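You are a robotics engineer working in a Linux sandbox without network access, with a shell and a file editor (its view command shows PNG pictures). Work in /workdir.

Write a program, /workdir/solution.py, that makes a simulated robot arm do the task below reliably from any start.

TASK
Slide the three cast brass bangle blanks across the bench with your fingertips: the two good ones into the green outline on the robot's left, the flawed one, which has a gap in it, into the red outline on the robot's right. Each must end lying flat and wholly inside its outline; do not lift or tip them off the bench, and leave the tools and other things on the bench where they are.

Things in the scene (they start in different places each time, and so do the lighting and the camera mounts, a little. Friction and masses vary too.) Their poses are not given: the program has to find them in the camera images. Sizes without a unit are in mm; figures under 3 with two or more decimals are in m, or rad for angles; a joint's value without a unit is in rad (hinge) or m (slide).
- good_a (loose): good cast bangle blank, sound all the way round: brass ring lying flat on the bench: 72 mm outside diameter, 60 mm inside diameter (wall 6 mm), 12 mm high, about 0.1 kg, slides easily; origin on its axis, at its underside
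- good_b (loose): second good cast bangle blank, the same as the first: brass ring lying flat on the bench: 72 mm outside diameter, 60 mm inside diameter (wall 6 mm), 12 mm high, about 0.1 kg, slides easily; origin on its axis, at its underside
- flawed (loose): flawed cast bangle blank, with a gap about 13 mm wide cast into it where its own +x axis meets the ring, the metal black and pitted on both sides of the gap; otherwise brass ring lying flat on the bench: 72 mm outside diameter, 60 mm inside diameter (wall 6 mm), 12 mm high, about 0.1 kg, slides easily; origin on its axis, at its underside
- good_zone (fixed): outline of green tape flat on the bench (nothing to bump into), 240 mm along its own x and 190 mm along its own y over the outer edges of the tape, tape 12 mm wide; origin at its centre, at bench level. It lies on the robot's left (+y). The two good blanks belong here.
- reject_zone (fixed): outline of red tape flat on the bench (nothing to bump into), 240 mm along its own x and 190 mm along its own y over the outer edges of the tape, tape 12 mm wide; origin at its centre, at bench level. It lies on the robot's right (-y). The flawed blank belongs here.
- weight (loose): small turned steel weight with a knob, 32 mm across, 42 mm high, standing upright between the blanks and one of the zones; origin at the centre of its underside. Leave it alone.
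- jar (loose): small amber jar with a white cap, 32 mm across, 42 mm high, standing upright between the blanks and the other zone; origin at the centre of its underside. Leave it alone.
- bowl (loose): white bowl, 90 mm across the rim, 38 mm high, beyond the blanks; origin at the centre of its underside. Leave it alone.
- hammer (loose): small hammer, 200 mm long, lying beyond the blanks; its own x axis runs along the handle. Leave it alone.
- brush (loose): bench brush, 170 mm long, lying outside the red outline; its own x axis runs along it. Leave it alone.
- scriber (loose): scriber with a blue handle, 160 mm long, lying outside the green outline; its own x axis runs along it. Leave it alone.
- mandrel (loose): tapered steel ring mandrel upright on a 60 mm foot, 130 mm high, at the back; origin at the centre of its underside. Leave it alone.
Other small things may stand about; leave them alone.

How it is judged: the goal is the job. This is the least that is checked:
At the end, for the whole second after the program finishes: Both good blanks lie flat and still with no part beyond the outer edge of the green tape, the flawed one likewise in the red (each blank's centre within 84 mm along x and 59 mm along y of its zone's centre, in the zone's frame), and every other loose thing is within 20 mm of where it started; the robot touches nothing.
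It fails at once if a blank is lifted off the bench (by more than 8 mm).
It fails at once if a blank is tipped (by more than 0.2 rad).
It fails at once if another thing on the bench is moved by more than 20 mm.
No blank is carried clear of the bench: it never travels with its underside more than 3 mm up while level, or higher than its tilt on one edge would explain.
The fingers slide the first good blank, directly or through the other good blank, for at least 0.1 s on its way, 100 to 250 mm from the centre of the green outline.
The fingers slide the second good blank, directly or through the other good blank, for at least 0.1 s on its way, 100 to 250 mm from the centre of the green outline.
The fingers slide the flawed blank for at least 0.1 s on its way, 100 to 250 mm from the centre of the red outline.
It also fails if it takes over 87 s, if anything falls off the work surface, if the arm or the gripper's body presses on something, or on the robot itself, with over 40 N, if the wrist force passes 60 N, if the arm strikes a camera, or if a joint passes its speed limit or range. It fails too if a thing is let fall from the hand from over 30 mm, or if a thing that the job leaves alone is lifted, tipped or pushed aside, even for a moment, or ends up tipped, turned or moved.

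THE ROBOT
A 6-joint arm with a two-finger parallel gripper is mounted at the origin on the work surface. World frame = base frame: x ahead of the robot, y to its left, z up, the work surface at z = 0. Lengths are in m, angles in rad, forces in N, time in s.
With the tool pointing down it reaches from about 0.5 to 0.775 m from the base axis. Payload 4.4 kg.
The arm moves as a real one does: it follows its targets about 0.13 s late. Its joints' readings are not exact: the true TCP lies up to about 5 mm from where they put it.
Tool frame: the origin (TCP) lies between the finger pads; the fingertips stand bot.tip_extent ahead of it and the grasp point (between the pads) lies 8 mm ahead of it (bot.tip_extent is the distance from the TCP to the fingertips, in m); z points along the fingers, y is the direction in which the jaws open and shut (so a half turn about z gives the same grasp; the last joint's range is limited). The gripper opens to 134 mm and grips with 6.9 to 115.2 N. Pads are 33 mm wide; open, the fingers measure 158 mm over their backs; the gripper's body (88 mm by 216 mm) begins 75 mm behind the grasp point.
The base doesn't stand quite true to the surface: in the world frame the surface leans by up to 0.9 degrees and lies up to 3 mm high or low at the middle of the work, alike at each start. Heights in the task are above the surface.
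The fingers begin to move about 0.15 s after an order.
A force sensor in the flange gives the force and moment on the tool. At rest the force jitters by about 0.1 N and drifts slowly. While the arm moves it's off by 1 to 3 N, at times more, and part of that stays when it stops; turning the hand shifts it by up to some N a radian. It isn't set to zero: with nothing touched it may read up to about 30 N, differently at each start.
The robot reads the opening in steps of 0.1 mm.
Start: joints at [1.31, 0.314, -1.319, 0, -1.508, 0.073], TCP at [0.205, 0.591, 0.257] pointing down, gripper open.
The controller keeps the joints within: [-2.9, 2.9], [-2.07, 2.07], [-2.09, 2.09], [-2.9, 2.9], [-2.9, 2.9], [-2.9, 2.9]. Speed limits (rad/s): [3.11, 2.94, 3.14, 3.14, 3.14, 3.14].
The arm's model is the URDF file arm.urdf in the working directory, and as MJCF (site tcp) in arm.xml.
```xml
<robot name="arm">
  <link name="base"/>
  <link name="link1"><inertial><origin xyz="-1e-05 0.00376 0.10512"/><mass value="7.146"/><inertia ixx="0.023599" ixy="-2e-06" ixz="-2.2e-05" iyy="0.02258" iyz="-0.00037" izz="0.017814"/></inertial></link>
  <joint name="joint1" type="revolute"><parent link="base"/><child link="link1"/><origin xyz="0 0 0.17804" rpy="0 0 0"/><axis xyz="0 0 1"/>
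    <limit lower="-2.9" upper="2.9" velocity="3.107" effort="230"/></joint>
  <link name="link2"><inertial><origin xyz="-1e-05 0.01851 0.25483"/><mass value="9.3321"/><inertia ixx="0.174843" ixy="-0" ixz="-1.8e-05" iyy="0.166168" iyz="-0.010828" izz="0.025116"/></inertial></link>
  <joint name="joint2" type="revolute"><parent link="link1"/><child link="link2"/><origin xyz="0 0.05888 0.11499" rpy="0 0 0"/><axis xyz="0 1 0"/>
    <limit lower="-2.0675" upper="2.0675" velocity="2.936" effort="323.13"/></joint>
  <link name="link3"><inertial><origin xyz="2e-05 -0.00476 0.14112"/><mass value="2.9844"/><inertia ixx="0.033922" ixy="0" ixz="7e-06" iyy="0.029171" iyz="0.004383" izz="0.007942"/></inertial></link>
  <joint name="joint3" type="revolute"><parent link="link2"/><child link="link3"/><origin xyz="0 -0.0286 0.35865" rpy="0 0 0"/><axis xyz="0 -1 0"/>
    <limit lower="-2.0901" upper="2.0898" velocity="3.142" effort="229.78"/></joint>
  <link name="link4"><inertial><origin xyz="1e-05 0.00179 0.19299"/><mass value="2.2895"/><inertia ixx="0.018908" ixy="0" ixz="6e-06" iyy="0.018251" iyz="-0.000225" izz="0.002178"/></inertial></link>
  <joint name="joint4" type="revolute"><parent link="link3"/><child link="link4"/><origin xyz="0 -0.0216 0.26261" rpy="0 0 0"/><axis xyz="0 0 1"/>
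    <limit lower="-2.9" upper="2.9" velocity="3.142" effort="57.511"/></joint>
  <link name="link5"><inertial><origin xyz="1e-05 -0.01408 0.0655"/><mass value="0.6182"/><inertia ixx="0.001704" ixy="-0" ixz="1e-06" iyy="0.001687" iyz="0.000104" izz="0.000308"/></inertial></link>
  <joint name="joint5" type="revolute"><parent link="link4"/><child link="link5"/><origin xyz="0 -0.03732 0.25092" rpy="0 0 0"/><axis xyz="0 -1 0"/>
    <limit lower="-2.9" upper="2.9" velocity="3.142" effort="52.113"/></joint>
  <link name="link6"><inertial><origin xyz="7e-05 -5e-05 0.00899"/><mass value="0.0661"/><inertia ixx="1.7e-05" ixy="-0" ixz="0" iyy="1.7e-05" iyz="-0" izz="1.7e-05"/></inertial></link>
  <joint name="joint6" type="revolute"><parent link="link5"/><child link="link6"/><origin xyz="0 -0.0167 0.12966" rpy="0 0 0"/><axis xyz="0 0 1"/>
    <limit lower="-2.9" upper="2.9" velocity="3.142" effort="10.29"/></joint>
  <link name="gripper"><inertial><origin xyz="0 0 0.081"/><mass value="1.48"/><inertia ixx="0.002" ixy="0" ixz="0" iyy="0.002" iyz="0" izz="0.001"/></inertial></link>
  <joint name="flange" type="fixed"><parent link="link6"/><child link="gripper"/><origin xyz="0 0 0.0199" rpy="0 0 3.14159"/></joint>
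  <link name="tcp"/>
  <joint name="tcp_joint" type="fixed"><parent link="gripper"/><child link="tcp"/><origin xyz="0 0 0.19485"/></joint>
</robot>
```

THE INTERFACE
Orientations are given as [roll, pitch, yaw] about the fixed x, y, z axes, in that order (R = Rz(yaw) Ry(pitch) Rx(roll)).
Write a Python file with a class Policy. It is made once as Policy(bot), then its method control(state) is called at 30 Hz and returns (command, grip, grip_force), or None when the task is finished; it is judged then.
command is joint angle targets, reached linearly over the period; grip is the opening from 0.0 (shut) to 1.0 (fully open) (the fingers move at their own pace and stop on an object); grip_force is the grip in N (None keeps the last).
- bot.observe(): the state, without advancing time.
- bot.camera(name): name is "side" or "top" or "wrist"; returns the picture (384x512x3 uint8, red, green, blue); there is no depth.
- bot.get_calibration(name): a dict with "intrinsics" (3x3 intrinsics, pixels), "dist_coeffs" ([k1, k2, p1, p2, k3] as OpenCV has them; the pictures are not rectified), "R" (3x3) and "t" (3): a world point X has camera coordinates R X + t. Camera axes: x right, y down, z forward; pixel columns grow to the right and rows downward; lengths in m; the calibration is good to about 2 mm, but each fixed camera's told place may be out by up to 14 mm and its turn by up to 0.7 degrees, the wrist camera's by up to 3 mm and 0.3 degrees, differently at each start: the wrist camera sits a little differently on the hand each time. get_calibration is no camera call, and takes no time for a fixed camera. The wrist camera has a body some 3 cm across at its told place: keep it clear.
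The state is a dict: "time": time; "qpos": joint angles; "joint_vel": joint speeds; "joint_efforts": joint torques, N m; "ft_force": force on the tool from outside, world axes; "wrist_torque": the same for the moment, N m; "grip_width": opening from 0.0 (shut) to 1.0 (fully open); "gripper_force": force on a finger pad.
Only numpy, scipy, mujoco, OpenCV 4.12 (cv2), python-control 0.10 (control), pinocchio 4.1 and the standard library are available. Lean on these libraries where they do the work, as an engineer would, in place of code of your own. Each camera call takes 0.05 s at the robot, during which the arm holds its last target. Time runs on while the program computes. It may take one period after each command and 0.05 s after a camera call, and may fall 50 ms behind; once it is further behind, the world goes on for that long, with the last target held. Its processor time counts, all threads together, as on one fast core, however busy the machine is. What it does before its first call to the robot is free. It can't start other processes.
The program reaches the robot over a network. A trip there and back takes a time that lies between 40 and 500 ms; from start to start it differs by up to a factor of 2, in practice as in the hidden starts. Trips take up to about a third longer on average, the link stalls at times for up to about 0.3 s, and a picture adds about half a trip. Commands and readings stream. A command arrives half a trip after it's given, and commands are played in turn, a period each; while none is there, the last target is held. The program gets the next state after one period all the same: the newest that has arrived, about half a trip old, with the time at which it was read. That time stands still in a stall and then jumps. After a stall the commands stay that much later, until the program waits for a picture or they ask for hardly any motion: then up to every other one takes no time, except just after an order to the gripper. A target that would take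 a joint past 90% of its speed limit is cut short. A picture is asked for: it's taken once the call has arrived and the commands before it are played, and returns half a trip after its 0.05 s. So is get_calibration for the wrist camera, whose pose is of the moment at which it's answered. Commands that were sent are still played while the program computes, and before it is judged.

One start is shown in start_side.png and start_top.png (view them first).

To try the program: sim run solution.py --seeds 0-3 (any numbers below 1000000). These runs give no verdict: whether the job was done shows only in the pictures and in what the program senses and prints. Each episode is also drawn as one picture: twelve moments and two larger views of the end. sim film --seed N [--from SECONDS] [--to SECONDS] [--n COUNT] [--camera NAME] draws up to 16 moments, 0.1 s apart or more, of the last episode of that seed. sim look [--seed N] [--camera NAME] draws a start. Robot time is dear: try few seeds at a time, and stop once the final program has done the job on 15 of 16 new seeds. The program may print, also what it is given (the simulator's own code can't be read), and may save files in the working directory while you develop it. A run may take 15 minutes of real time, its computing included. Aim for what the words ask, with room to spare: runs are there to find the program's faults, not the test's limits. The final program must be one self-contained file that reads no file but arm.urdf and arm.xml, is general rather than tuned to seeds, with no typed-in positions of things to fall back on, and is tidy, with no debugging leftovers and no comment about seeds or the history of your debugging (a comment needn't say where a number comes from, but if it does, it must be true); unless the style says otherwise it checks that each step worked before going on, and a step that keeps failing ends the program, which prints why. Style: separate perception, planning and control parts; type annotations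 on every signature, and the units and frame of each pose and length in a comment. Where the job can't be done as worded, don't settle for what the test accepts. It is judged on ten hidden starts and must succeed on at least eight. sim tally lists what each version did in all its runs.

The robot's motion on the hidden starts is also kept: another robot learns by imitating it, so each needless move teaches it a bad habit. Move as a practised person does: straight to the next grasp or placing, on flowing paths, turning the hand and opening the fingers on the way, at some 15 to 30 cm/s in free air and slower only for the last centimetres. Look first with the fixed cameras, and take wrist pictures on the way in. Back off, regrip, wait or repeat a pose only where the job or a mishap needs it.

View /workdir/start_side.png

View /workdir/start_top.png

```bash
cd /workdir; ls -la; cat arm.xml; sim --help; sim run --help; sim look --help; sim film --help; nproc; python -V
```

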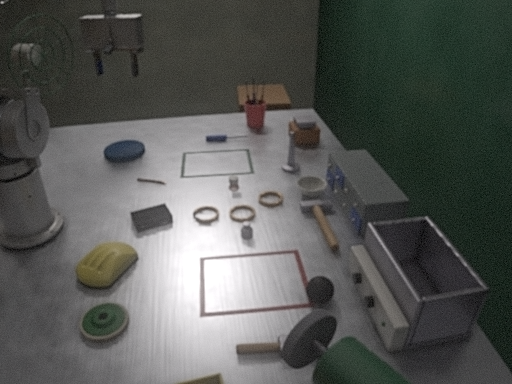

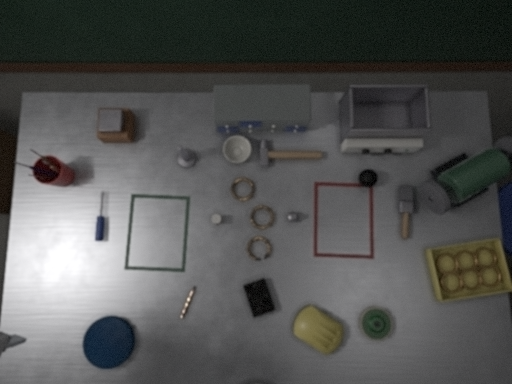

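```text
total 556
drwxr-xr-x  3 agent agent   4096 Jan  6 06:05 .
drwxr-xr-x 23 root  root    4096 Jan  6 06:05 ..
-rw-r--r--  1 agent agent   3046 Jan  1  1970 arm.urdf
-rw-r--r--  1 agent agent   2083 Jan  1  1970 arm.xml
drwxr-xr-x  2 agent agent   4096 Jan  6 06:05 pics
-rw-r--r--  1 agent agent 303005 Jan  1  1970 start_side.png
-rw-r--r--  1 agent agent 242417 Jan  1  1970 start_top.png
<mujoco model="arm">
  <compiler angle="radian" eulerseq="XYZ"/>
  <worldbody>
    <body name="link1" pos="0 0 0.17804" euler="0 0 0">
      <joint name="joint1" axis="0 0 1" range="-2.9 2.9" armature="7.24"/>
      <inertial pos="-1e-05 0.00376 0.10512" mass="7.146" fullinertia="0.023599 0.02258 0.017814 -2e-06 -2.2e-05 -0.00037"/>
      <body name="link2" pos="0 0.05888 0.11499" euler="0 0 0">
        <joint name="joint2" axis="0 1 0" range="-2.0675 2.0675" armature="12.1"/>
        <inertial pos="-1e-05 0.01851 0.25483" mass="9.3321" fullinertia="0.174843 0.166168 0.025116 -0 -1.8e-05 -0.010828"/>
        <body name="link3" pos="0 -0.0286 0.35865" euler="0 0 0">
          <joint name="joint3" axis="0 -1 0" range="-2.0901 2.0898" armature="4.2"/>
          <inertial pos="2e-05 -0.00476 0.14112" mass="2.9844" fullinertia="0.033922 0.029171 0.007942 0 7e-06 0.004383"/>
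          <body name="link4" pos="0 -0.0216 0.26261" euler="0 0 0">
            <joint name="joint4" axis="0 0 1" range="-2.9 2.9" armature="0.386"/>
            <inertial pos="1e-05 0.00179 0.19299" mass="2.2895" fullinertia="0.018908 0.018251 0.002178 0 6e-06 -0.000225"/>
            <body name="link5" pos="0 -0.03732 0.25092" euler="0 0 0">
              <joint name="joint5" axis="0 -1 0" range="-2.9 2.9" armature="0.26"/>
              <inertial pos="1e-05 -0.01408 0.0655" mass="0.6182" fullinertia="0.001704 0.001687 0.000308 -0 1e-06 0.000104"/>
              <body name="link6" pos="0 -0.0167 0.12966" euler="0 0 0">
                <joint name="joint6" axis="0 0 1" range="-2.9 2.9" armature="0.0305"/>
                <inertial pos="7e-05 -5e-05 0.00899" mass="0.0661" fullinertia="1.7e-05 1.7e-05 1.7e-05 -0 0 -0"/>
                <body name="gripper" pos="0 0 0.0199" euler="0 0 3.14159">
                  <inertial pos="0 0 0.081" mass="1.48" diaginertia="0.002 0.002 0.001"/>
                  <site name="tcp" pos="0 0 0.19485"/>
                </body>
              </body>
            </body>
          </body>
        </body>
      </body>
    </body>
  </worldbody>
</mujoco>usage: sim [-h] {run,look,film,tally} ...

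positional arguments:
  {run,look,film,tally}

options:
  -h, --help            show this help message and exit
usage: sim run [-h] [--seeds SEEDS] [--film] program

positional arguments:
  program

options:
  -h, --help     show this help message and exit
  --seeds SEEDS
  --film
usage: sim look [-h] [--seed SEED] [--camera CAMERA]

options:
  -h, --help       show this help message and exit
  --seed SEED
  --camera CAMERA
usage: sim film [-h] [--seed SEED] [--from START] [--to STOP] [--n N]
                [--camera CAMERA]

options:
  -h, --help       show this help message and exit
  --seed SEED
  --from START
  --to STOP
  --n N
  --camera CAMERA
4
Python 3.13.15
```

```bash
cd /workdir; for s in 1 2 3 4; do sim look --seed $s --camera top; done; sim look --seed 1 --camera wrist;  sim look --seed 1; ls -la pics; sim tally
```

```text
picture: /workdir/pics/look_1.png
picture: /workdir/pics/look_2.png
picture: /workdir/pics/look_3.png
picture: /workdir/pics/look_4.png
picture: /workdir/pics/look_5.png
picture: /workdir/pics/look_6.png
total 1444
drwxr-xr-x 2 agent agent   4096 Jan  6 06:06 .
drwxr-xr-x 3 agent agent   4096 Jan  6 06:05 ..
-rw-r--r-- 1 agent agent 233808 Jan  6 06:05 look_1.png
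-rw-r--r-- 1 agent agent 232332 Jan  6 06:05 look_2.png
-rw-r--r-- 1 agent agent 232155 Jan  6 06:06 look_3.png
-rw-r--r-- 1 agent agent 233998 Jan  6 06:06 look_4.png
-rw-r--r-- 1 agent agent 240297 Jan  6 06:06 look_5.png
-rw-r--r-- 1 agent agent 282930 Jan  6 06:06 look_6.png
no runs yet
```

```bash
cd /workdir; python -c "
import cv2,numpy as np
ims=[cv2.imread(f'pics/look_{i}.png') for i in range(1,7)]
print([i.shape for i in ims])
ims=[cv2.resize(i,(768,576),interpolation=cv2.INTER_CUBIC) for i in ims]
cv2.imwrite('m.png',np.vstack([np.hstack(ims[0:2]),np.hstack(ims[2:4]),np.hstack(ims[4:6])]))"
```

View /workdir/m.png

```text
[(384, 512, 3), (384, 512, 3), (384, 512, 3), (384, 512, 3), (384, 512, 3), (384, 512, 3)]
```

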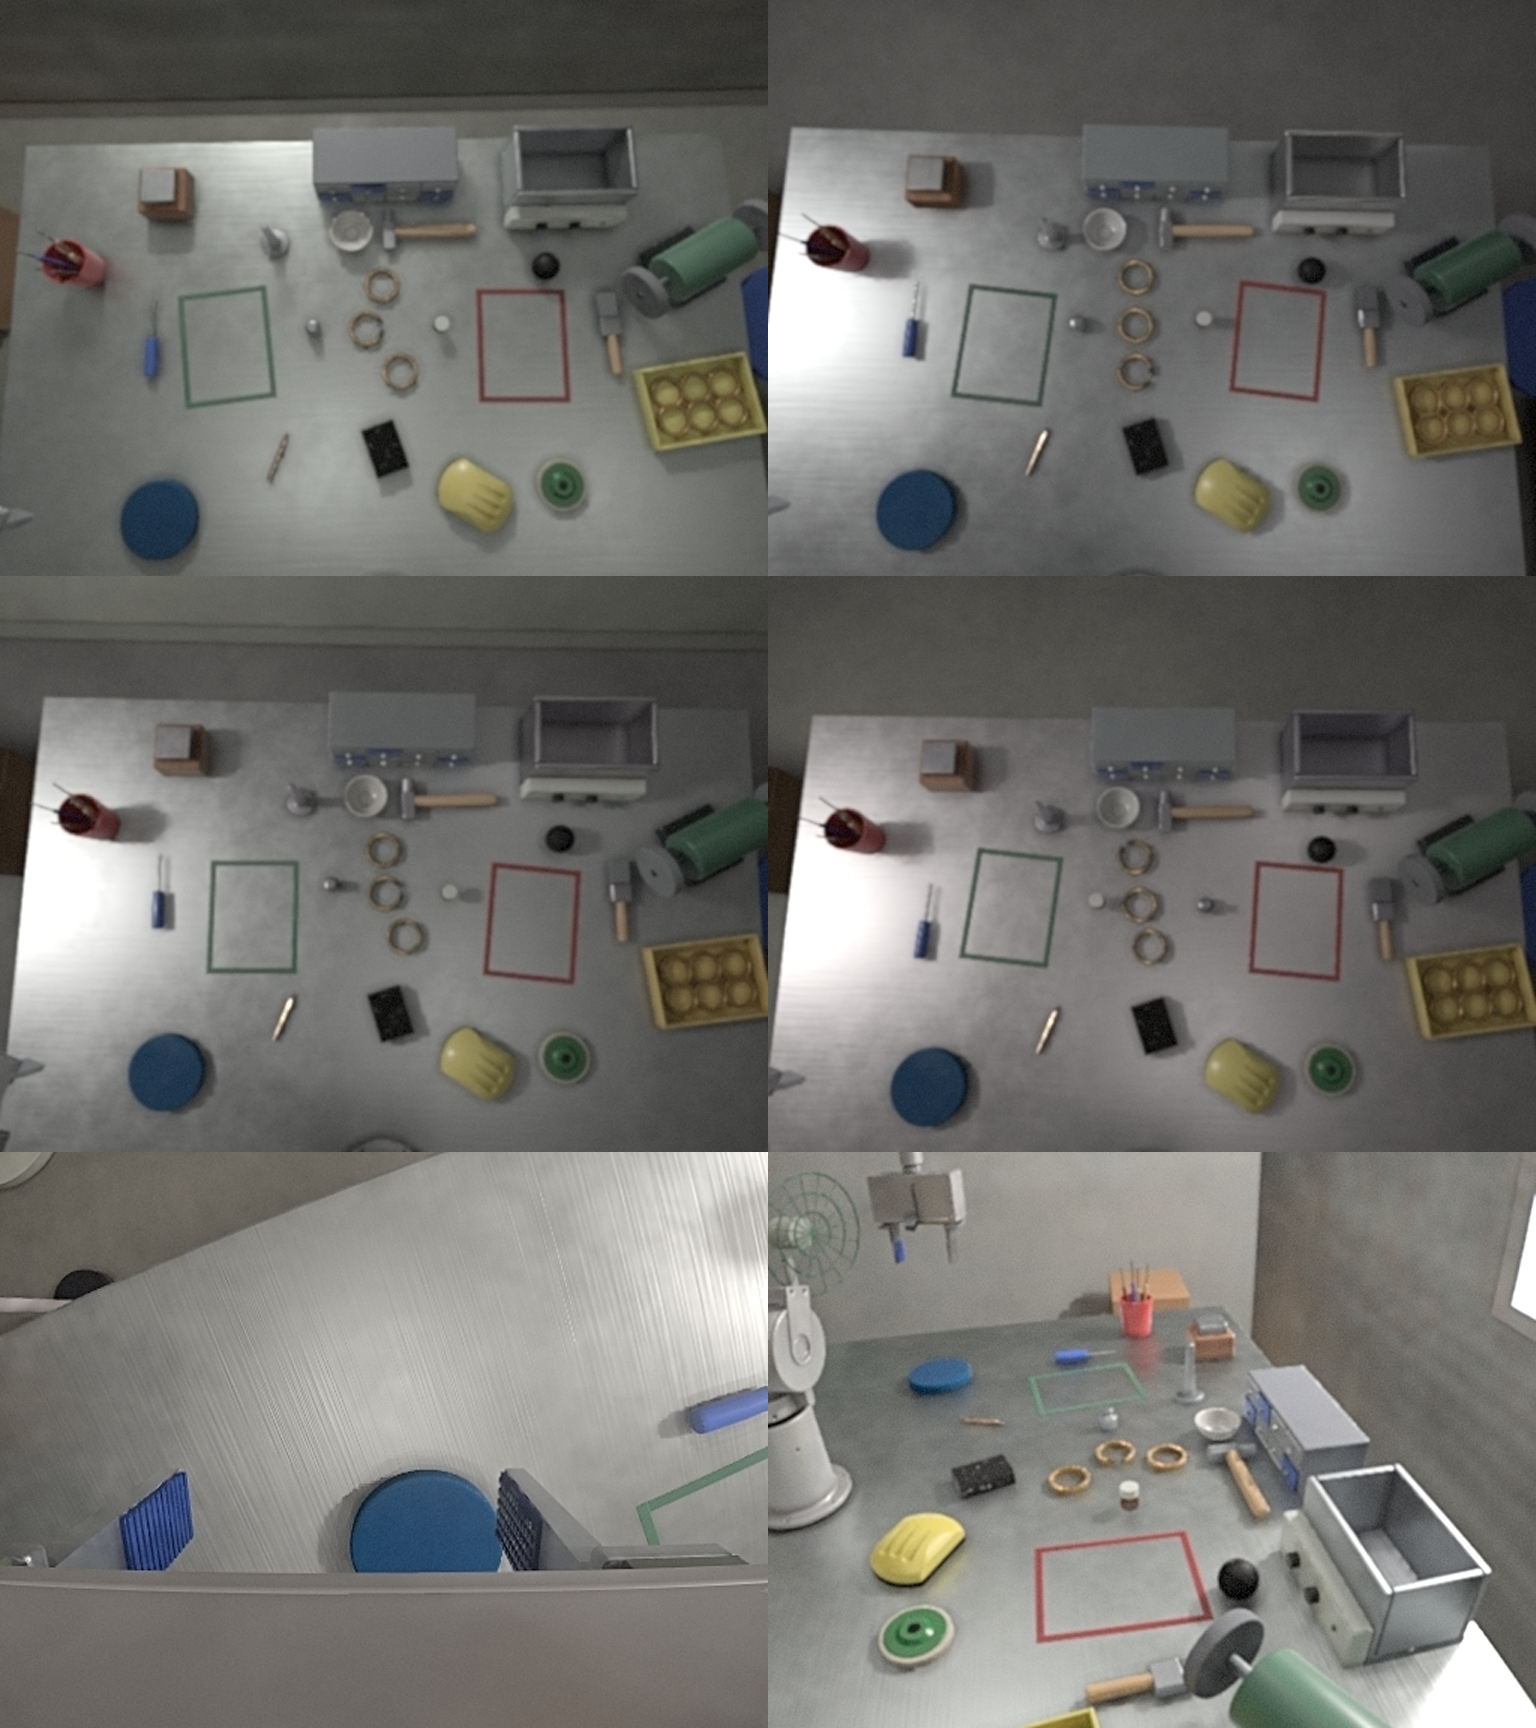

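```bash
cd /workdir; mkdir -p dev data; cat > dev/probe0.py <<'E'
import numpy as np, pickle, time, os
class Policy:
    def __init__(s,bot):
        s.bot=bot; s.n=0
        print([a for a in dir(bot) if not a.startswith('_')], bot.tip_extent)
        d={}
        st=bot.observe(); print(st); d['st']=st
        for c in ['top','side','wrist']:
            d[c]=bot.camera(c); print(c,bot.observe()['time'])
            d[c+'_cal']=bot.get_calibration(c); print(d[c+'_cal'],bot.observe()['time'])
        d['top2']=bot.camera('top')
        k=len([f for f in os.listdir('data') if f.startswith('p0_')])
        pickle.dump(d,open(f'data/p0_{k}.pkl','wb'))
        s.q=st['qpos']
    def control(s,st):
        s.n+=1
        print(round(st['time'],3),np.round(st['ft_force'],2),end=' | ')
        if s.n>5: return None
        return s.q,1.0,None
E
sim run dev/probe0.py --seeds 1-2; ls data
```

```text
seed 1: ran (2.17 s)
  peaks (forces smoothed over 0.04 s; joint_speed as a share of its limit): {'wrist_N': 0.03, 'joint_speed': 0.0}
  printed:
    ['IKError', 'camera', 'get_calibration', 'observe', 'tip_extent'] 0.019
    {'time': 0.0, 'qpos': array([ 1.30959277e+00,  3.14734140e-01, -1.31971829e+00,  9.61030942e-05,
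           -1.50799820e+00,  7.26063276e-02]), 'joint_vel': array([-2.22562356e-04,  4.29190671e-04, -1.85375454e-03,  7.71878546e-05,
            2.03260340e-03,  1.70499886e-03]), 'joint_efforts': array([ 5.60835195e-01, -4.99003601e+01,  2.51179472e+01, -1.06020645e+00,
            6.41099830e-02,  4.31243600e-02]), 'ft_force': array([  1.84224748, -11.73378266,  -5.32390655]), 'wrist_torque': array([-0.12400591,  0.04782284, -0.13692668]), 'gripper_force': 0.0, 'grip_width': 1.0002246181491463}
    top 0.1083
    {'intrinsics': array([[373.02245012,   0.        , 252.66925575],
           [  0.        , 373.02245012, 196.60849719],
           [  0.        ,   0.        ,   1.        ]]), 'dist_coeffs': array([0.01595596, 0.        , 0.        , 0.        , 0.        ]), 'R': array([[-1.96109068e-02, -9.99807667e-01, -2.02692786e-04],
           [-9.85271213e-01,  1.93602230e-02, -1.69899438e-01],
           [ 1.69870685e-01, -3.13217469e-03, -9.85461384e-01]]), 't': array([0.02756574, 0.63367419, 1.08588248])} 0.1083
    side 0.2667
    {'intrinsics': array([[413.91445463,   0.        , 253.96251366],
           [  0.        , 413.91445463, 192.35528373],
           [  0.        ,   0.        ,   1.        ]]), 'dist_coeffs': array([-0.15515631,  0.        ,  0.        ,  0.        ,  0.        ]), 'R': array([[ 0.98322584, -0.18192862, -0.01299699],
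           [-0.10924696, -0.53036087, -0.84070354],
           [ 0.14605495,  0.82802133, -0.54133966]]), 't': array([-0.63787095,  0.09374824,  1.06441295])} 0.2667
    wrist 0.4167
    {'intrinsics': array([[319.11370371,   0.        , 255.39984915],
           [  0.        , 319.11370371, 190.27703413],
           [  0.        ,   0.        ,   1.        ]]), 'dist_coeffs': array([-0.08583654,  0.        ,  0.        ,  0.        ,  0.        ]), 'R': array([[ 9.44934988e-01, -3.27258072e-01, -1.50594427e-04],
           [-3.16693501e-01, -9.14546307e-01,  2.51615339e-01],
           [-8.24808763e-02, -2.37712445e-01, -9.67827308e-01]]), 't': array([-0.0166406 ,  0.57195653,  0.59427827])} 0.4917
    0.642 [  1.81 -11.65  -5.22] | 0.667 [  1.67 -11.63  -5.31] | 0.7 [  1.84 -11.49  -5.31] | 0.742 [  1.84 -11.88  -5.15] | 0.767 [  1.91 -11.62  -5.25] | 0.8 [  1.88 -11.69  -5.38] | 
seed 2: ran (2.23 s)
  peaks (forces smoothed over 0.04 s; joint_speed as a share of its limit): {'wrist_N': 0.03, 'joint_speed': 0.0}
  printed:
    ['IKError', 'camera', 'get_calibration', 'observe', 'tip_extent'] 0.019
    {'time': 0.0, 'qpos': array([ 1.30961039e+00,  3.14734588e-01, -1.31970987e+00,  1.07910850e-04,
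           -1.50801244e+00,  7.26168282e-02]), 'joint_vel': array([-0.00043254, -0.00062209,  0.00065486,  0.00075479,  0.00121672,
           -0.0010023 ]), 'joint_efforts': array([ 5.51033764e-01, -4.99408727e+01,  2.50934040e+01, -1.06794805e+00,
            1.74930427e-02, -3.27812247e-02]), 'ft_force': array([ -0.4783478 ,  -4.48544075, -17.7149939 ]), 'wrist_torque': array([ 0.15161477,  0.24355434, -0.06465453]), 'gripper_force': 0.0, 'grip_width': 1.0002246181491463}
    top 0.125
    {'intrinsics': array([[373.02245012,   0.        , 252.66925575],
           [  0.        , 373.02245012, 196.60849719],
           [  0.        ,   0.        ,   1.        ]]), 'dist_coeffs': array([0.01595596, 0.        , 0.        , 0.        , 0.        ]), 'R': array([[ 0.01280099, -0.99932308,  0.03448946],
           [-0.98560531, -0.01842535, -0.16805561],
           [ 0.16857733, -0.03184172, -0.98517399]]), 't': array([-0.01505329,  0.65302203,  1.0981205 ])} 0.125
    side 0.2833
    {'intrinsics': array([[413.91445463,   0.        , 253.96251366],
           [  0.        , 413.91445463, 192.35528373],
           [  0.        ,   0.        ,   1.        ]]), 'dist_coeffs': array([-0.15515631,  0.        ,  0.        ,  0.        ,  0.        ]), 'R': array([[ 0.9840793 , -0.17537261,  0.02885087],
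           [-0.07389003, -0.55133409, -0.83100601],
           [ 0.16164217,  0.81564402, -0.55551476]]), 't': array([-0.65645134,  0.07460155,  1.06004175])} 0.2833
    wrist 0.4417
    {'intrinsics': array([[319.11370371,   0.        , 255.39984915],
           [  0.        , 319.11370371, 190.27703413],
           [  0.        ,   0.        ,   1.        ]]), 'dist_coeffs': array([-0.08583654,  0.        ,  0.        ,  0.        ,  0.        ]), 'R': array([[ 9.44935168e-01, -3.27257551e-01, -1.50879726e-04],
           [-3.16692875e-01, -9.14546351e-01,  2.51615967e-01],
           [-8.24812118e-02, -2.37712994e-01, -9.67827145e-01]]), 't': array([-0.01663883,  0.57195751,  0.59427713])} 0.5167
    0.683 [ -0.39  -4.31 -17.62] | 0.717 [ -0.61  -4.46 -18.06] | 0.75 [ -0.37  -4.55 -17.75] | 0.783 [ -0.26  -4.62 -17.81] | 0.808 [ -0.41  -4.39 -17.42] | 0.833 [ -0.46  -4.7  -17.73] | 
seed 1 drawn, picture: /workdir/pics/film_2_1.png
seed 2 drawn, picture: /workdir/pics/film_2_2.png
2 run
p0_0.pkl
p0_1.pkl
```

```bash
cd /workdir; cat > dev/a.py <<'E'
import pickle,numpy as np,cv2,mujoco
np.set_printoptions(precision=4,suppress=True)
m=mujoco.MjModel.from_xml_path('arm.xml');D=mujoco.MjData(m)
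def ortho(img,cal,x0,x1,y0,y1,res,z=0):
    xs=np.arange(x1,x0,-res);ys=np.arange(y1,y0,-res)
    X,Y=np.meshgrid(xs,ys,indexing='ij')
    P=np.stack([X,Y,np.full_like(X,z)],-1).reshape(-1,3)
    uv=cv2.projectPoints(P,cv2.Rodrigues(cal['R'])[0],cal['t'],cal['intrinsics'],cal['dist_coeffs'])[0].reshape(*X.shape,2).astype(np.float32)
    return cv2.remap(img,uv[...,0],uv[...,1],cv2.INTER_CUBIC)
rows=[]
for k in range(2):
    d=pickle.load(open(f'data/p0_{k}.pkl','rb'))
    D.qpos[:]=d['st']['qpos'];mujoco.mj_kinematics(m,D)
    p=D.site_xpos[0];R=D.site_xmat[0].reshape(3,3)
    print(p,R)
    for c in ['top','side','wrist']:
        cal=d[c+'_cal'];C=-cal['R'].T@cal['t'];print(c,C)
    print('cam in tool',R.T@(C-p),R.T@cal['R'].T)
    r=[]
    for c in ['top','side']:
        o=ortho(d[c],d[c+'_cal'],0.35,1.0,-0.55,0.55,0.00125)[...,::-1].copy()
        for x in np.arange(.4,1,.1): cv2.putText(o,f'{x:.1f}-',(0,int((1-x)/.00125)+4),0,.4,(0,255,255))
        for y in np.arange(-.5,.6,.1): cv2.putText(o,f'|{y:.1f}',(int((.55-y)/.00125),12),0,.4,(0,255,255))
        r.append(o)
    rows.append(np.hstack(r))
cv2.imwrite('m.png',np.vstack(rows))
E
python dev/a.py
```

View /workdir/m.png

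View /workdir/pics/film_2_1.png

```text
[0.2047 0.5904 0.257 ] [[ 0.3276  0.9448 -0.0003]
 [ 0.9448 -0.3276 -0.0008]
 [-0.0009 -0.     -1.    ]]
top [0.4404 0.0187 1.1778]
side [ 0.482  -0.9477  0.6467]
wrist [0.2459 0.6589 0.4312]
cam in tool [ 0.0781  0.0164 -0.1743] [[ 0.0004 -0.968  -0.2508]
 [ 1.      0.0004 -0.    ]
 [ 0.0001 -0.2508  0.968 ]]
[0.2047 0.5904 0.257 ] [[ 0.3276  0.9448 -0.0003]
 [ 0.9448 -0.3276 -0.0008]
 [-0.0009 -0.     -1.    ]]
top [0.4587 0.032  1.1921]
side [ 0.4802 -0.9386  0.6698]
wrist [0.2459 0.6589 0.4312]
cam in tool [ 0.0781  0.0164 -0.1743] [[ 0.0004 -0.968  -0.2508]
 [ 1.      0.0004 -0.    ]
 [ 0.0001 -0.2508  0.968 ]]
```

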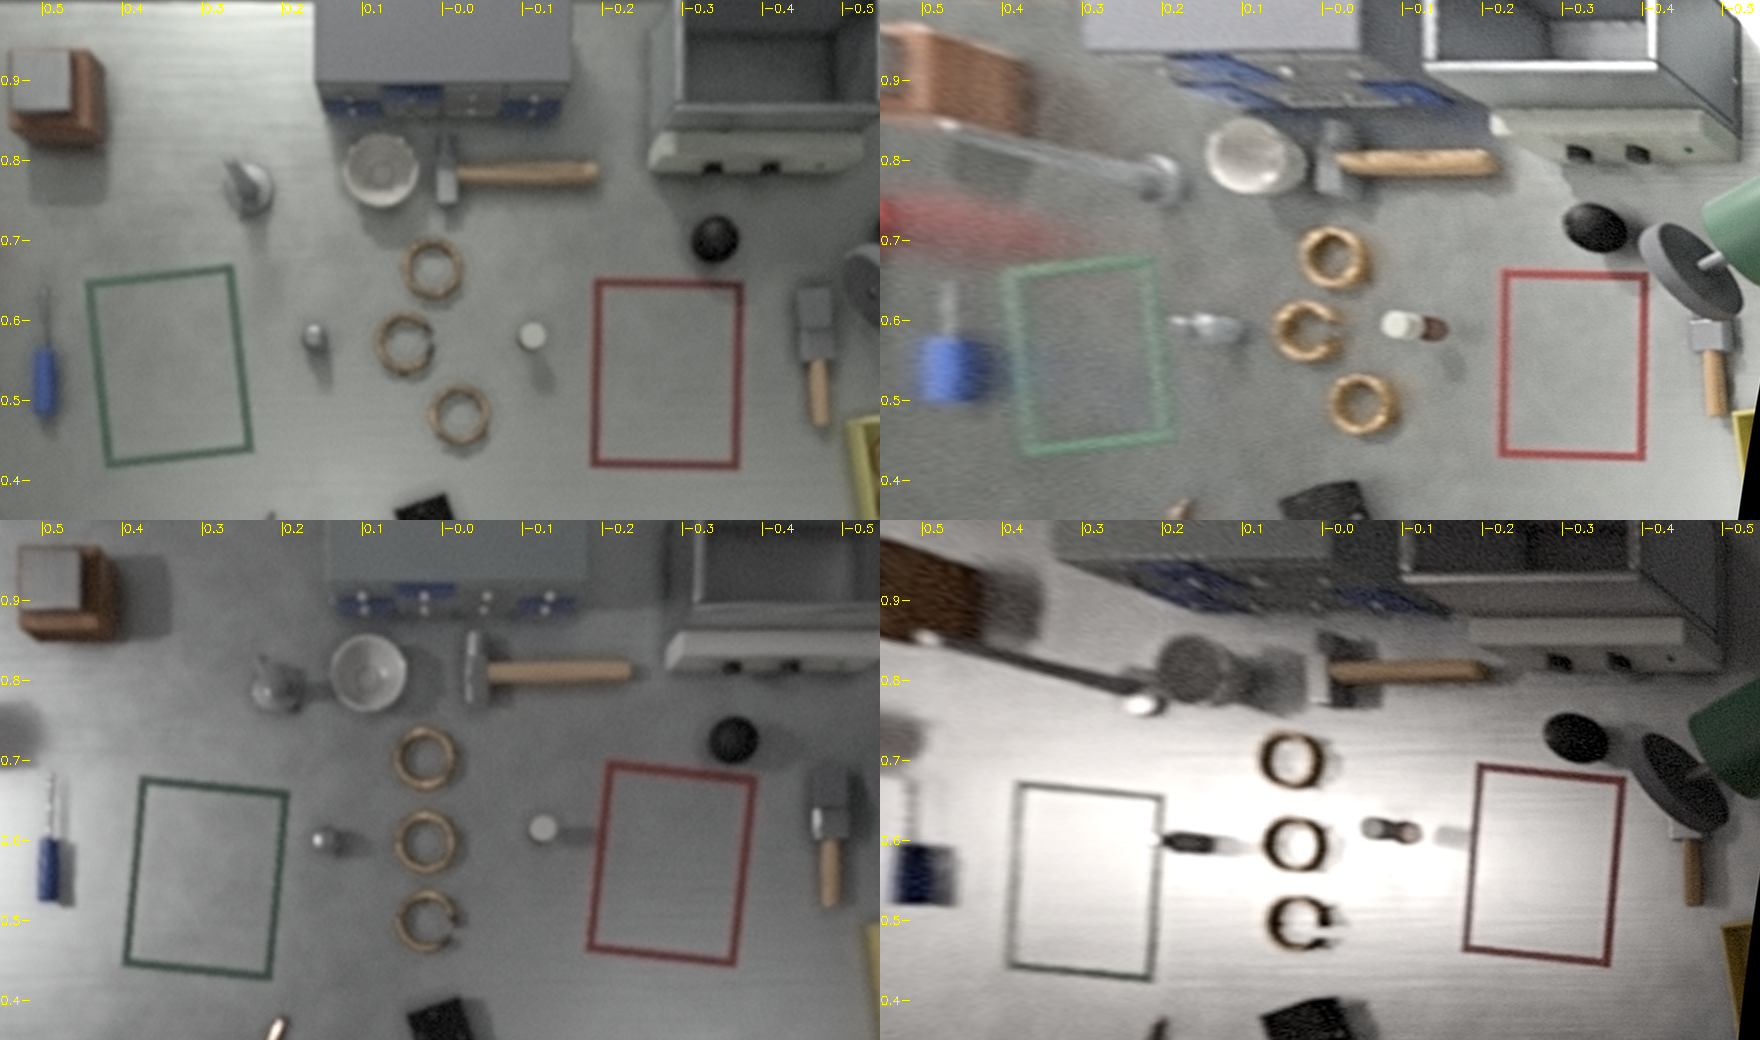

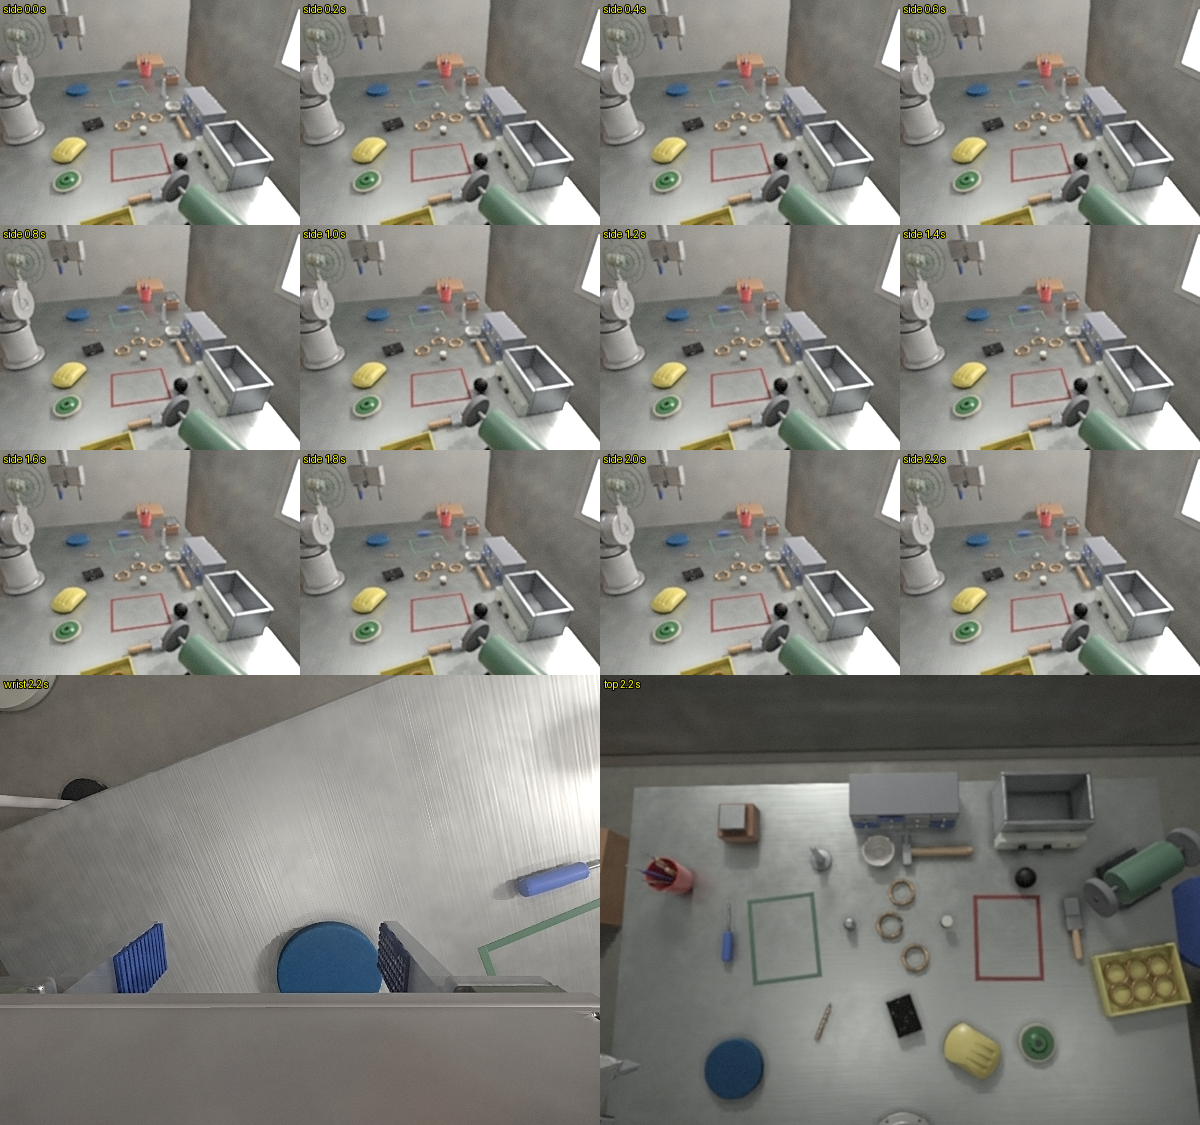

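```bash
cd /workdir; cat > dev/probe1.py <<'E'
import numpy as np, pickle, os, mujoco
from scipy.spatial.transform import Rotation as Rot
RD=np.diag([1.,-1,-1])
TOUCH=True
class Policy:
    def __init__(s,bot):
        s.m=mujoco.MjModel.from_xml_path('arm.xml'); s.d=mujoco.MjData(s.m)
        s.bot=bot; s.log=[]; s.D={'pics':[],'touch':[]}
        s.g=s.run(); s.st=bot.observe(); s.q=s.st['qpos'].copy()
    def fk(s,q):
        s.d.qpos[:]=q; mujoco.mj_kinematics(s.m,s.d); mujoco.mj_comPos(s.m,s.d)
        return s.d.site_xpos[0].copy(), s.d.site_xmat[0].reshape(3,3).copy()
    def ik(s,p,R):
        q=s.q.copy(); J=np.zeros((6,6))
        for i in range(8):
            pp,RR=s.fk(q); e=np.r_[p-pp,Rot.from_matrix(R@RR.T).as_rotvec()]
            if np.abs(e).max()<1e-6: break
            mujoco.mj_jacSite(s.m,s.d,J[:3],J[3:],0); q+=np.linalg.solve(J,e)
        return q
    def move(s,p,v=0.25):
        p=np.array(p,float)+[0,0,.019]
        p0,R0=s.fk(s.q); rv=Rot.from_matrix(RD@R0.T).as_rotvec()
        n=int(max(np.linalg.norm(p-p0)/v*1.5,0.5)*30)
        for i in range(1,n+1):
            u=i/n; u=u**3*(10-15*u+6*u*u)
            s.q=s.ik(p0+u*(p-p0),Rot.from_rotvec(rv*u).as_matrix()@R0); yield
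    def wait(s,n):
        for i in range(n): yield
    def pic(s,c,tag):
        im=s.bot.camera(c); st=s.bot.observe(); cal=s.bot.get_calibration(c)
        s.D['pics'].append(dict(cam=c,tag=tag,im=im,st=st,cal=cal,qc=s.q.copy()))
    def touch(s,x,y):
        yield from s.move((x,y,0.06)); yield from s.move((x,y,0.012),0.1); yield from s.wait(8)
        f0=s.st['ft_force'][2]; z=0.012; i0=len(s.log)
        while z>-0.012 and s.st['ft_force'][2]-f0<3:
            z-=0.006/30; s.q=s.ik(np.array([x,y,z+.019]),RD); yield
        yield from s.wait(10)
        print('touch',x,y,'cmd',round(z*1e3,2),'meas',round((s.fk(s.st['qpos'])[0][2]-.019)*1e3,2),'F',np.round(s.st['ft_force'][2]-f0,1))
        s.D['touch'].append((x,y,i0,len(s.log)))
        s.pic('wrist','touch')
        yield from s.move((x,y,0.06))
    def run(s):
        s.pic('top','start'); s.pic('side','start'); s.pic('wrist','start')
        yield from s.move((0.55,0.11,0.17)); s.pic('wrist','survey0'); yield from s.wait(6); s.pic('wrist','survey')
        for x in (0.68,0.585,0.49):
            yield from s.move((x,0.01,0.06)); yield from s.wait(6); s.pic('wrist','hover'); s.pic('top','hover')
        if TOUCH:
            for x,y in [(0.49,-0.12),(0.48,-0.29),(0.62,-0.27),(0.69,-0.12),(0.68,0.14),(0.61,0.32),(0.48,0.32)]:
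                if (x,y)==(0.68,0.14): yield from s.move((0.68,0.14,0.07))
                yield from s.touch(x,y)
        s.D['log']=s.log
        k=len([f for f in os.listdir('data') if f.startswith('p1_')])
        pickle.dump(s.D,open(f'data/p1_{k}.pkl','wb'))
    def control(s,st):
        s.st=st
        try: next(s.g)
        except StopIteration: return None
        s.log.append((st,s.q.copy()))
        return s.q,0.0,20
E
sim run dev/probe1.py --seeds 1; ls data
```

```text
seed 1: ran (51.41 s)
  peaks (forces smoothed over 0.04 s; joint_speed as a share of its limit): {'wrist_N': 17.26, 'joint_speed': 0.31}
  printed:
    touch 0.49 -0.12 cmd -4.6 meas -3.35 F 15.3
    touch 0.48 -0.29 cmd -3.2 meas -1.91 F 13.2
    touch 0.62 -0.27 cmd -1.8 meas -0.5 F 9.2
    touch 0.69 -0.12 cmd -2.6 meas -1.11 F 14.7
    touch 0.68 0.14 cmd -4.8 meas -3.57 F 8.7
    touch 0.61 0.32 cmd -7.8 meas -6.1 F 16.3
    touch 0.48 0.32 cmd -8.8 meas -7.53 F 12.5
seed 1 drawn, picture: /workdir/pics/film_3_1.png
1 run
p0_0.pkl
p0_1.pkl
p1_0.pkl
```

```bash
cd /workdir; cat > dev/b.py <<'E'
import pickle,numpy as np,cv2,mujoco
np.set_printoptions(precision=2,suppress=True,linewidth=200)
m=mujoco.MjModel.from_xml_path('arm.xml');D=mujoco.MjData(m)
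def fk(q):
    D.qpos[:]=q;mujoco.mj_kinematics(m,D);return D.site_xpos[0].copy()-[0,0,.019]
d=pickle.load(open('data/p1_0.pkl','rb'))
x,y,i0,i1=d['touch'][1]
for st,q in d['log'][i1-22:i1+14]: print(round(st['time'],3),fk(q)*1e3,fk(st['qpos'])*1e3,st['ft_force'])
P=d['pics']
for p in P: print(p['cam'],p['tag'],p['st']['time'],fk(p['st']['qpos'])*1e3,fk(p['qc'])*1e3,p['st']['grip_width'])
ims=[P[i]['im'][...,::-1] for i in (4,5,7,9,8,12)]
ims=[cv2.resize(i,(896,672),interpolation=cv2.INTER_CUBIC) for i in ims]
cv2.imwrite('m.png',np.vstack([np.hstack(ims[0:2]),np.hstack(ims[2:4]),np.hstack(ims[4:6])]))
E
python dev/b.py
```

View /workdir/m.png

```text
18.417 [ 480. -290.   -1.] [ 480.01 -289.97    0.32] [ -6.23 -12.01  -4.73]
18.442 [ 480.  -290.    -1.2] [ 480.02 -289.97    0.18] [ -6.2  -11.71  -4.44]
18.475 [ 480.  -290.    -1.4] [ 480.02 -289.98   -0.01] [ -6.25 -11.99  -4.51]
18.508 [ 480.  -290.    -1.6] [ 480.01 -289.98   -0.21] [ -6.39 -11.91  -4.79]
18.55 [ 480.  -290.    -1.8] [ 480.01 -289.97   -0.48] [ -6.3  -11.79  -4.66]
18.575 [ 480. -290.   -2.] [ 480.01 -289.96   -0.63] [ -6.21 -11.8   -4.96]
18.608 [ 480.  -290.    -2.2] [ 480.01 -289.98   -0.82] [ -6.   -11.64  -4.97]
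18.642 [ 480.  -290.    -2.4] [ 480.01 -289.97   -1.02] [ -5.88 -12.01  -4.66]
18.675 [ 480.  -290.    -2.6] [ 480.02 -289.97   -1.21] [ -5.9  -12.14  -4.99]
18.708 [ 480.  -290.    -2.8] [ 480.01 -289.97   -1.42] [ -5.98 -12.3   -4.89]
18.733 [ 480. -290.   -3.] [ 480.01 -289.97   -1.57] [ -5.95 -12.37  -4.86]
18.775 [ 480.  -290.    -3.2] [ 480.   -289.98   -1.83] [ -6.18 -11.81  -4.79]
18.817 [ 480.  -290.    -3.2] [ 480.   -289.98   -1.92] [ -7.4  -10.4    6.22]
18.842 [ 480.  -290.    -3.2] [ 480.01 -289.97   -1.91] [ -7.45 -10.15   6.44]
18.875 [ 480.  -290.    -3.2] [ 480.03 -289.99   -1.89] [ -7.69 -10.27   6.45]
18.908 [ 480.  -290.    -3.2] [ 480.01 -289.98   -1.93] [-8.64 -9.67  7.17]
18.942 [ 480.  -290.    -3.2] [ 480.04 -289.99   -1.9 ] [-8.73 -9.67  7.37]
18.975 [ 480.  -290.    -3.2] [ 480.01 -290.     -1.92] [-8.89 -9.59  7.42]
19.017 [ 480.  -290.    -3.2] [ 480.03 -289.99   -1.92] [-9.8  -9.    7.99]
19.042 [ 480.  -290.    -3.2] [ 480.03 -289.98   -1.92] [-9.8  -9.11  8.  ]
19.075 [ 480.  -290.    -3.2] [ 480.02 -289.99   -1.92] [-9.72 -9.09  8.13]
19.108 [ 480.  -290.    -3.2] [ 480.02 -289.99   -1.91] [-10.05  -9.16   8.12]
19.142 [ 480.   -290.     -3.03] [ 480.04 -289.98   -1.91] [-9.69 -9.03  8.22]
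19.408 [ 480.   -290.     -1.99] [ 480.03 -289.99   -1.91] [-9.78 -8.86  8.13]
19.425 [ 480.   -290.      0.46] [ 480.02 -289.99   -1.92] [-9.8  -8.98  8.14]
19.475 [ 480.  -290.     4.5] [ 480.03 -289.99   -1.92] [-9.75 -8.77  8.02]
19.5 [ 480.   -290.     10.06] [ 480.02 -289.98   -1.93] [-10.01  -8.92   8.23]
19.533 [ 480.   -290.     16.86] [ 480.03 -289.98   -1.92] [-9.67 -9.03  8.13]
19.575 [ 480.   -290.     24.46] [ 480.03 -289.98   -1.91] [-9.72 -8.92  8.09]
19.6 [ 480.   -290.     32.34] [ 480.02 -289.99   -1.91] [-9.07 -9.44  7.88]
19.642 [ 480.   -290.     39.94] [ 479.62 -289.77   -1.62] [ -6.1  -12.88  -6.71]
19.667 [ 480.   -290.     46.74] [ 478.64 -289.29   -0.76] [ -6.32 -12.72  -6.31]
19.7 [ 480.  -290.    52.3] [ 476.84 -288.39    1.51] [ -6.84 -13.09  -6.83]
19.733 [ 480.   -290.     56.34] [ 475.35 -287.64    5.45] [ -7.3  -12.15  -7.92]
19.767 [ 480.   -290.     58.79] [ 474.87 -287.4    11.1 ] [ -5.72 -12.63  -7.37]
19.8 [ 480.   -290.     59.83] [ 475.13 -287.55   17.89] [ -4.53 -13.04  -6.42]
top start 0.1083 [204.7  590.38 237.98] [204.71 590.38 237.98] 1.0002246181491463
side start 0.2667 [204.71 590.36 237.97] [204.71 590.38 237.98] 1.0002246181491463
wrist start 0.4167 [204.69 590.39 237.99] [204.71 590.38 237.98] 1.0002246181491463
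wrist survey0 4.225 [549.77 110.4  170.05] [550. 110. 170.] 0.003279424977538185
wrist survey 4.65 [549.96 110.11 170.01] [550. 110. 170.] 0.003279424977538185
wrist hover 6.2583 [679.9   10.07  60.25] [680.  10.  60.] 0.003279424977538185
top hover 6.4667 [680.05  10.09  60.37] [680.  10.  60.] 0.003279424977538185
wrist hover 7.3833 [586.21   8.91  59.18] [585.  10.  60.] 0.003279424977538185
top hover 7.6 [585.22   9.74  59.23] [585.  10.  60.] 0.003279424977538185
wrist hover 8.5417 [490.81  10.13  60.54] [490.  10.  60.] 0.003279424977538185
top hover 8.75 [490.25  10.07  60.07] [490.  10.  60.] 0.003279424977538185
wrist touch 13.7417 [ 490.02 -119.98   -3.36] [ 490.  -120.    -4.6] 0.003279424977538185
wrist touch 19.3 [ 480.03 -289.98   -1.91] [ 480.  -290.    -3.2] 0.003279424977538185
wrist touch 24.4583 [ 619.96 -270.23   -0.5 ] [ 620.  -270.    -1.8] 0.003279424977538185
wrist touch 29.8917 [ 690.02 -119.88   -1.1 ] [ 690.  -120.    -2.6] 0.003279424977538185
wrist touch 36.75 [679.99 140.11  -3.58] [680.  140.   -4.8] 0.003279424977538185
wrist touch 43.2083 [609.93 320.13  -6.1 ] [610.  320.   -7.8] 0.003279424977538185
wrist touch 49.4667 [479.92 320.13  -7.52] [480.  320.   -8.8] 0.003279424977538185
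```

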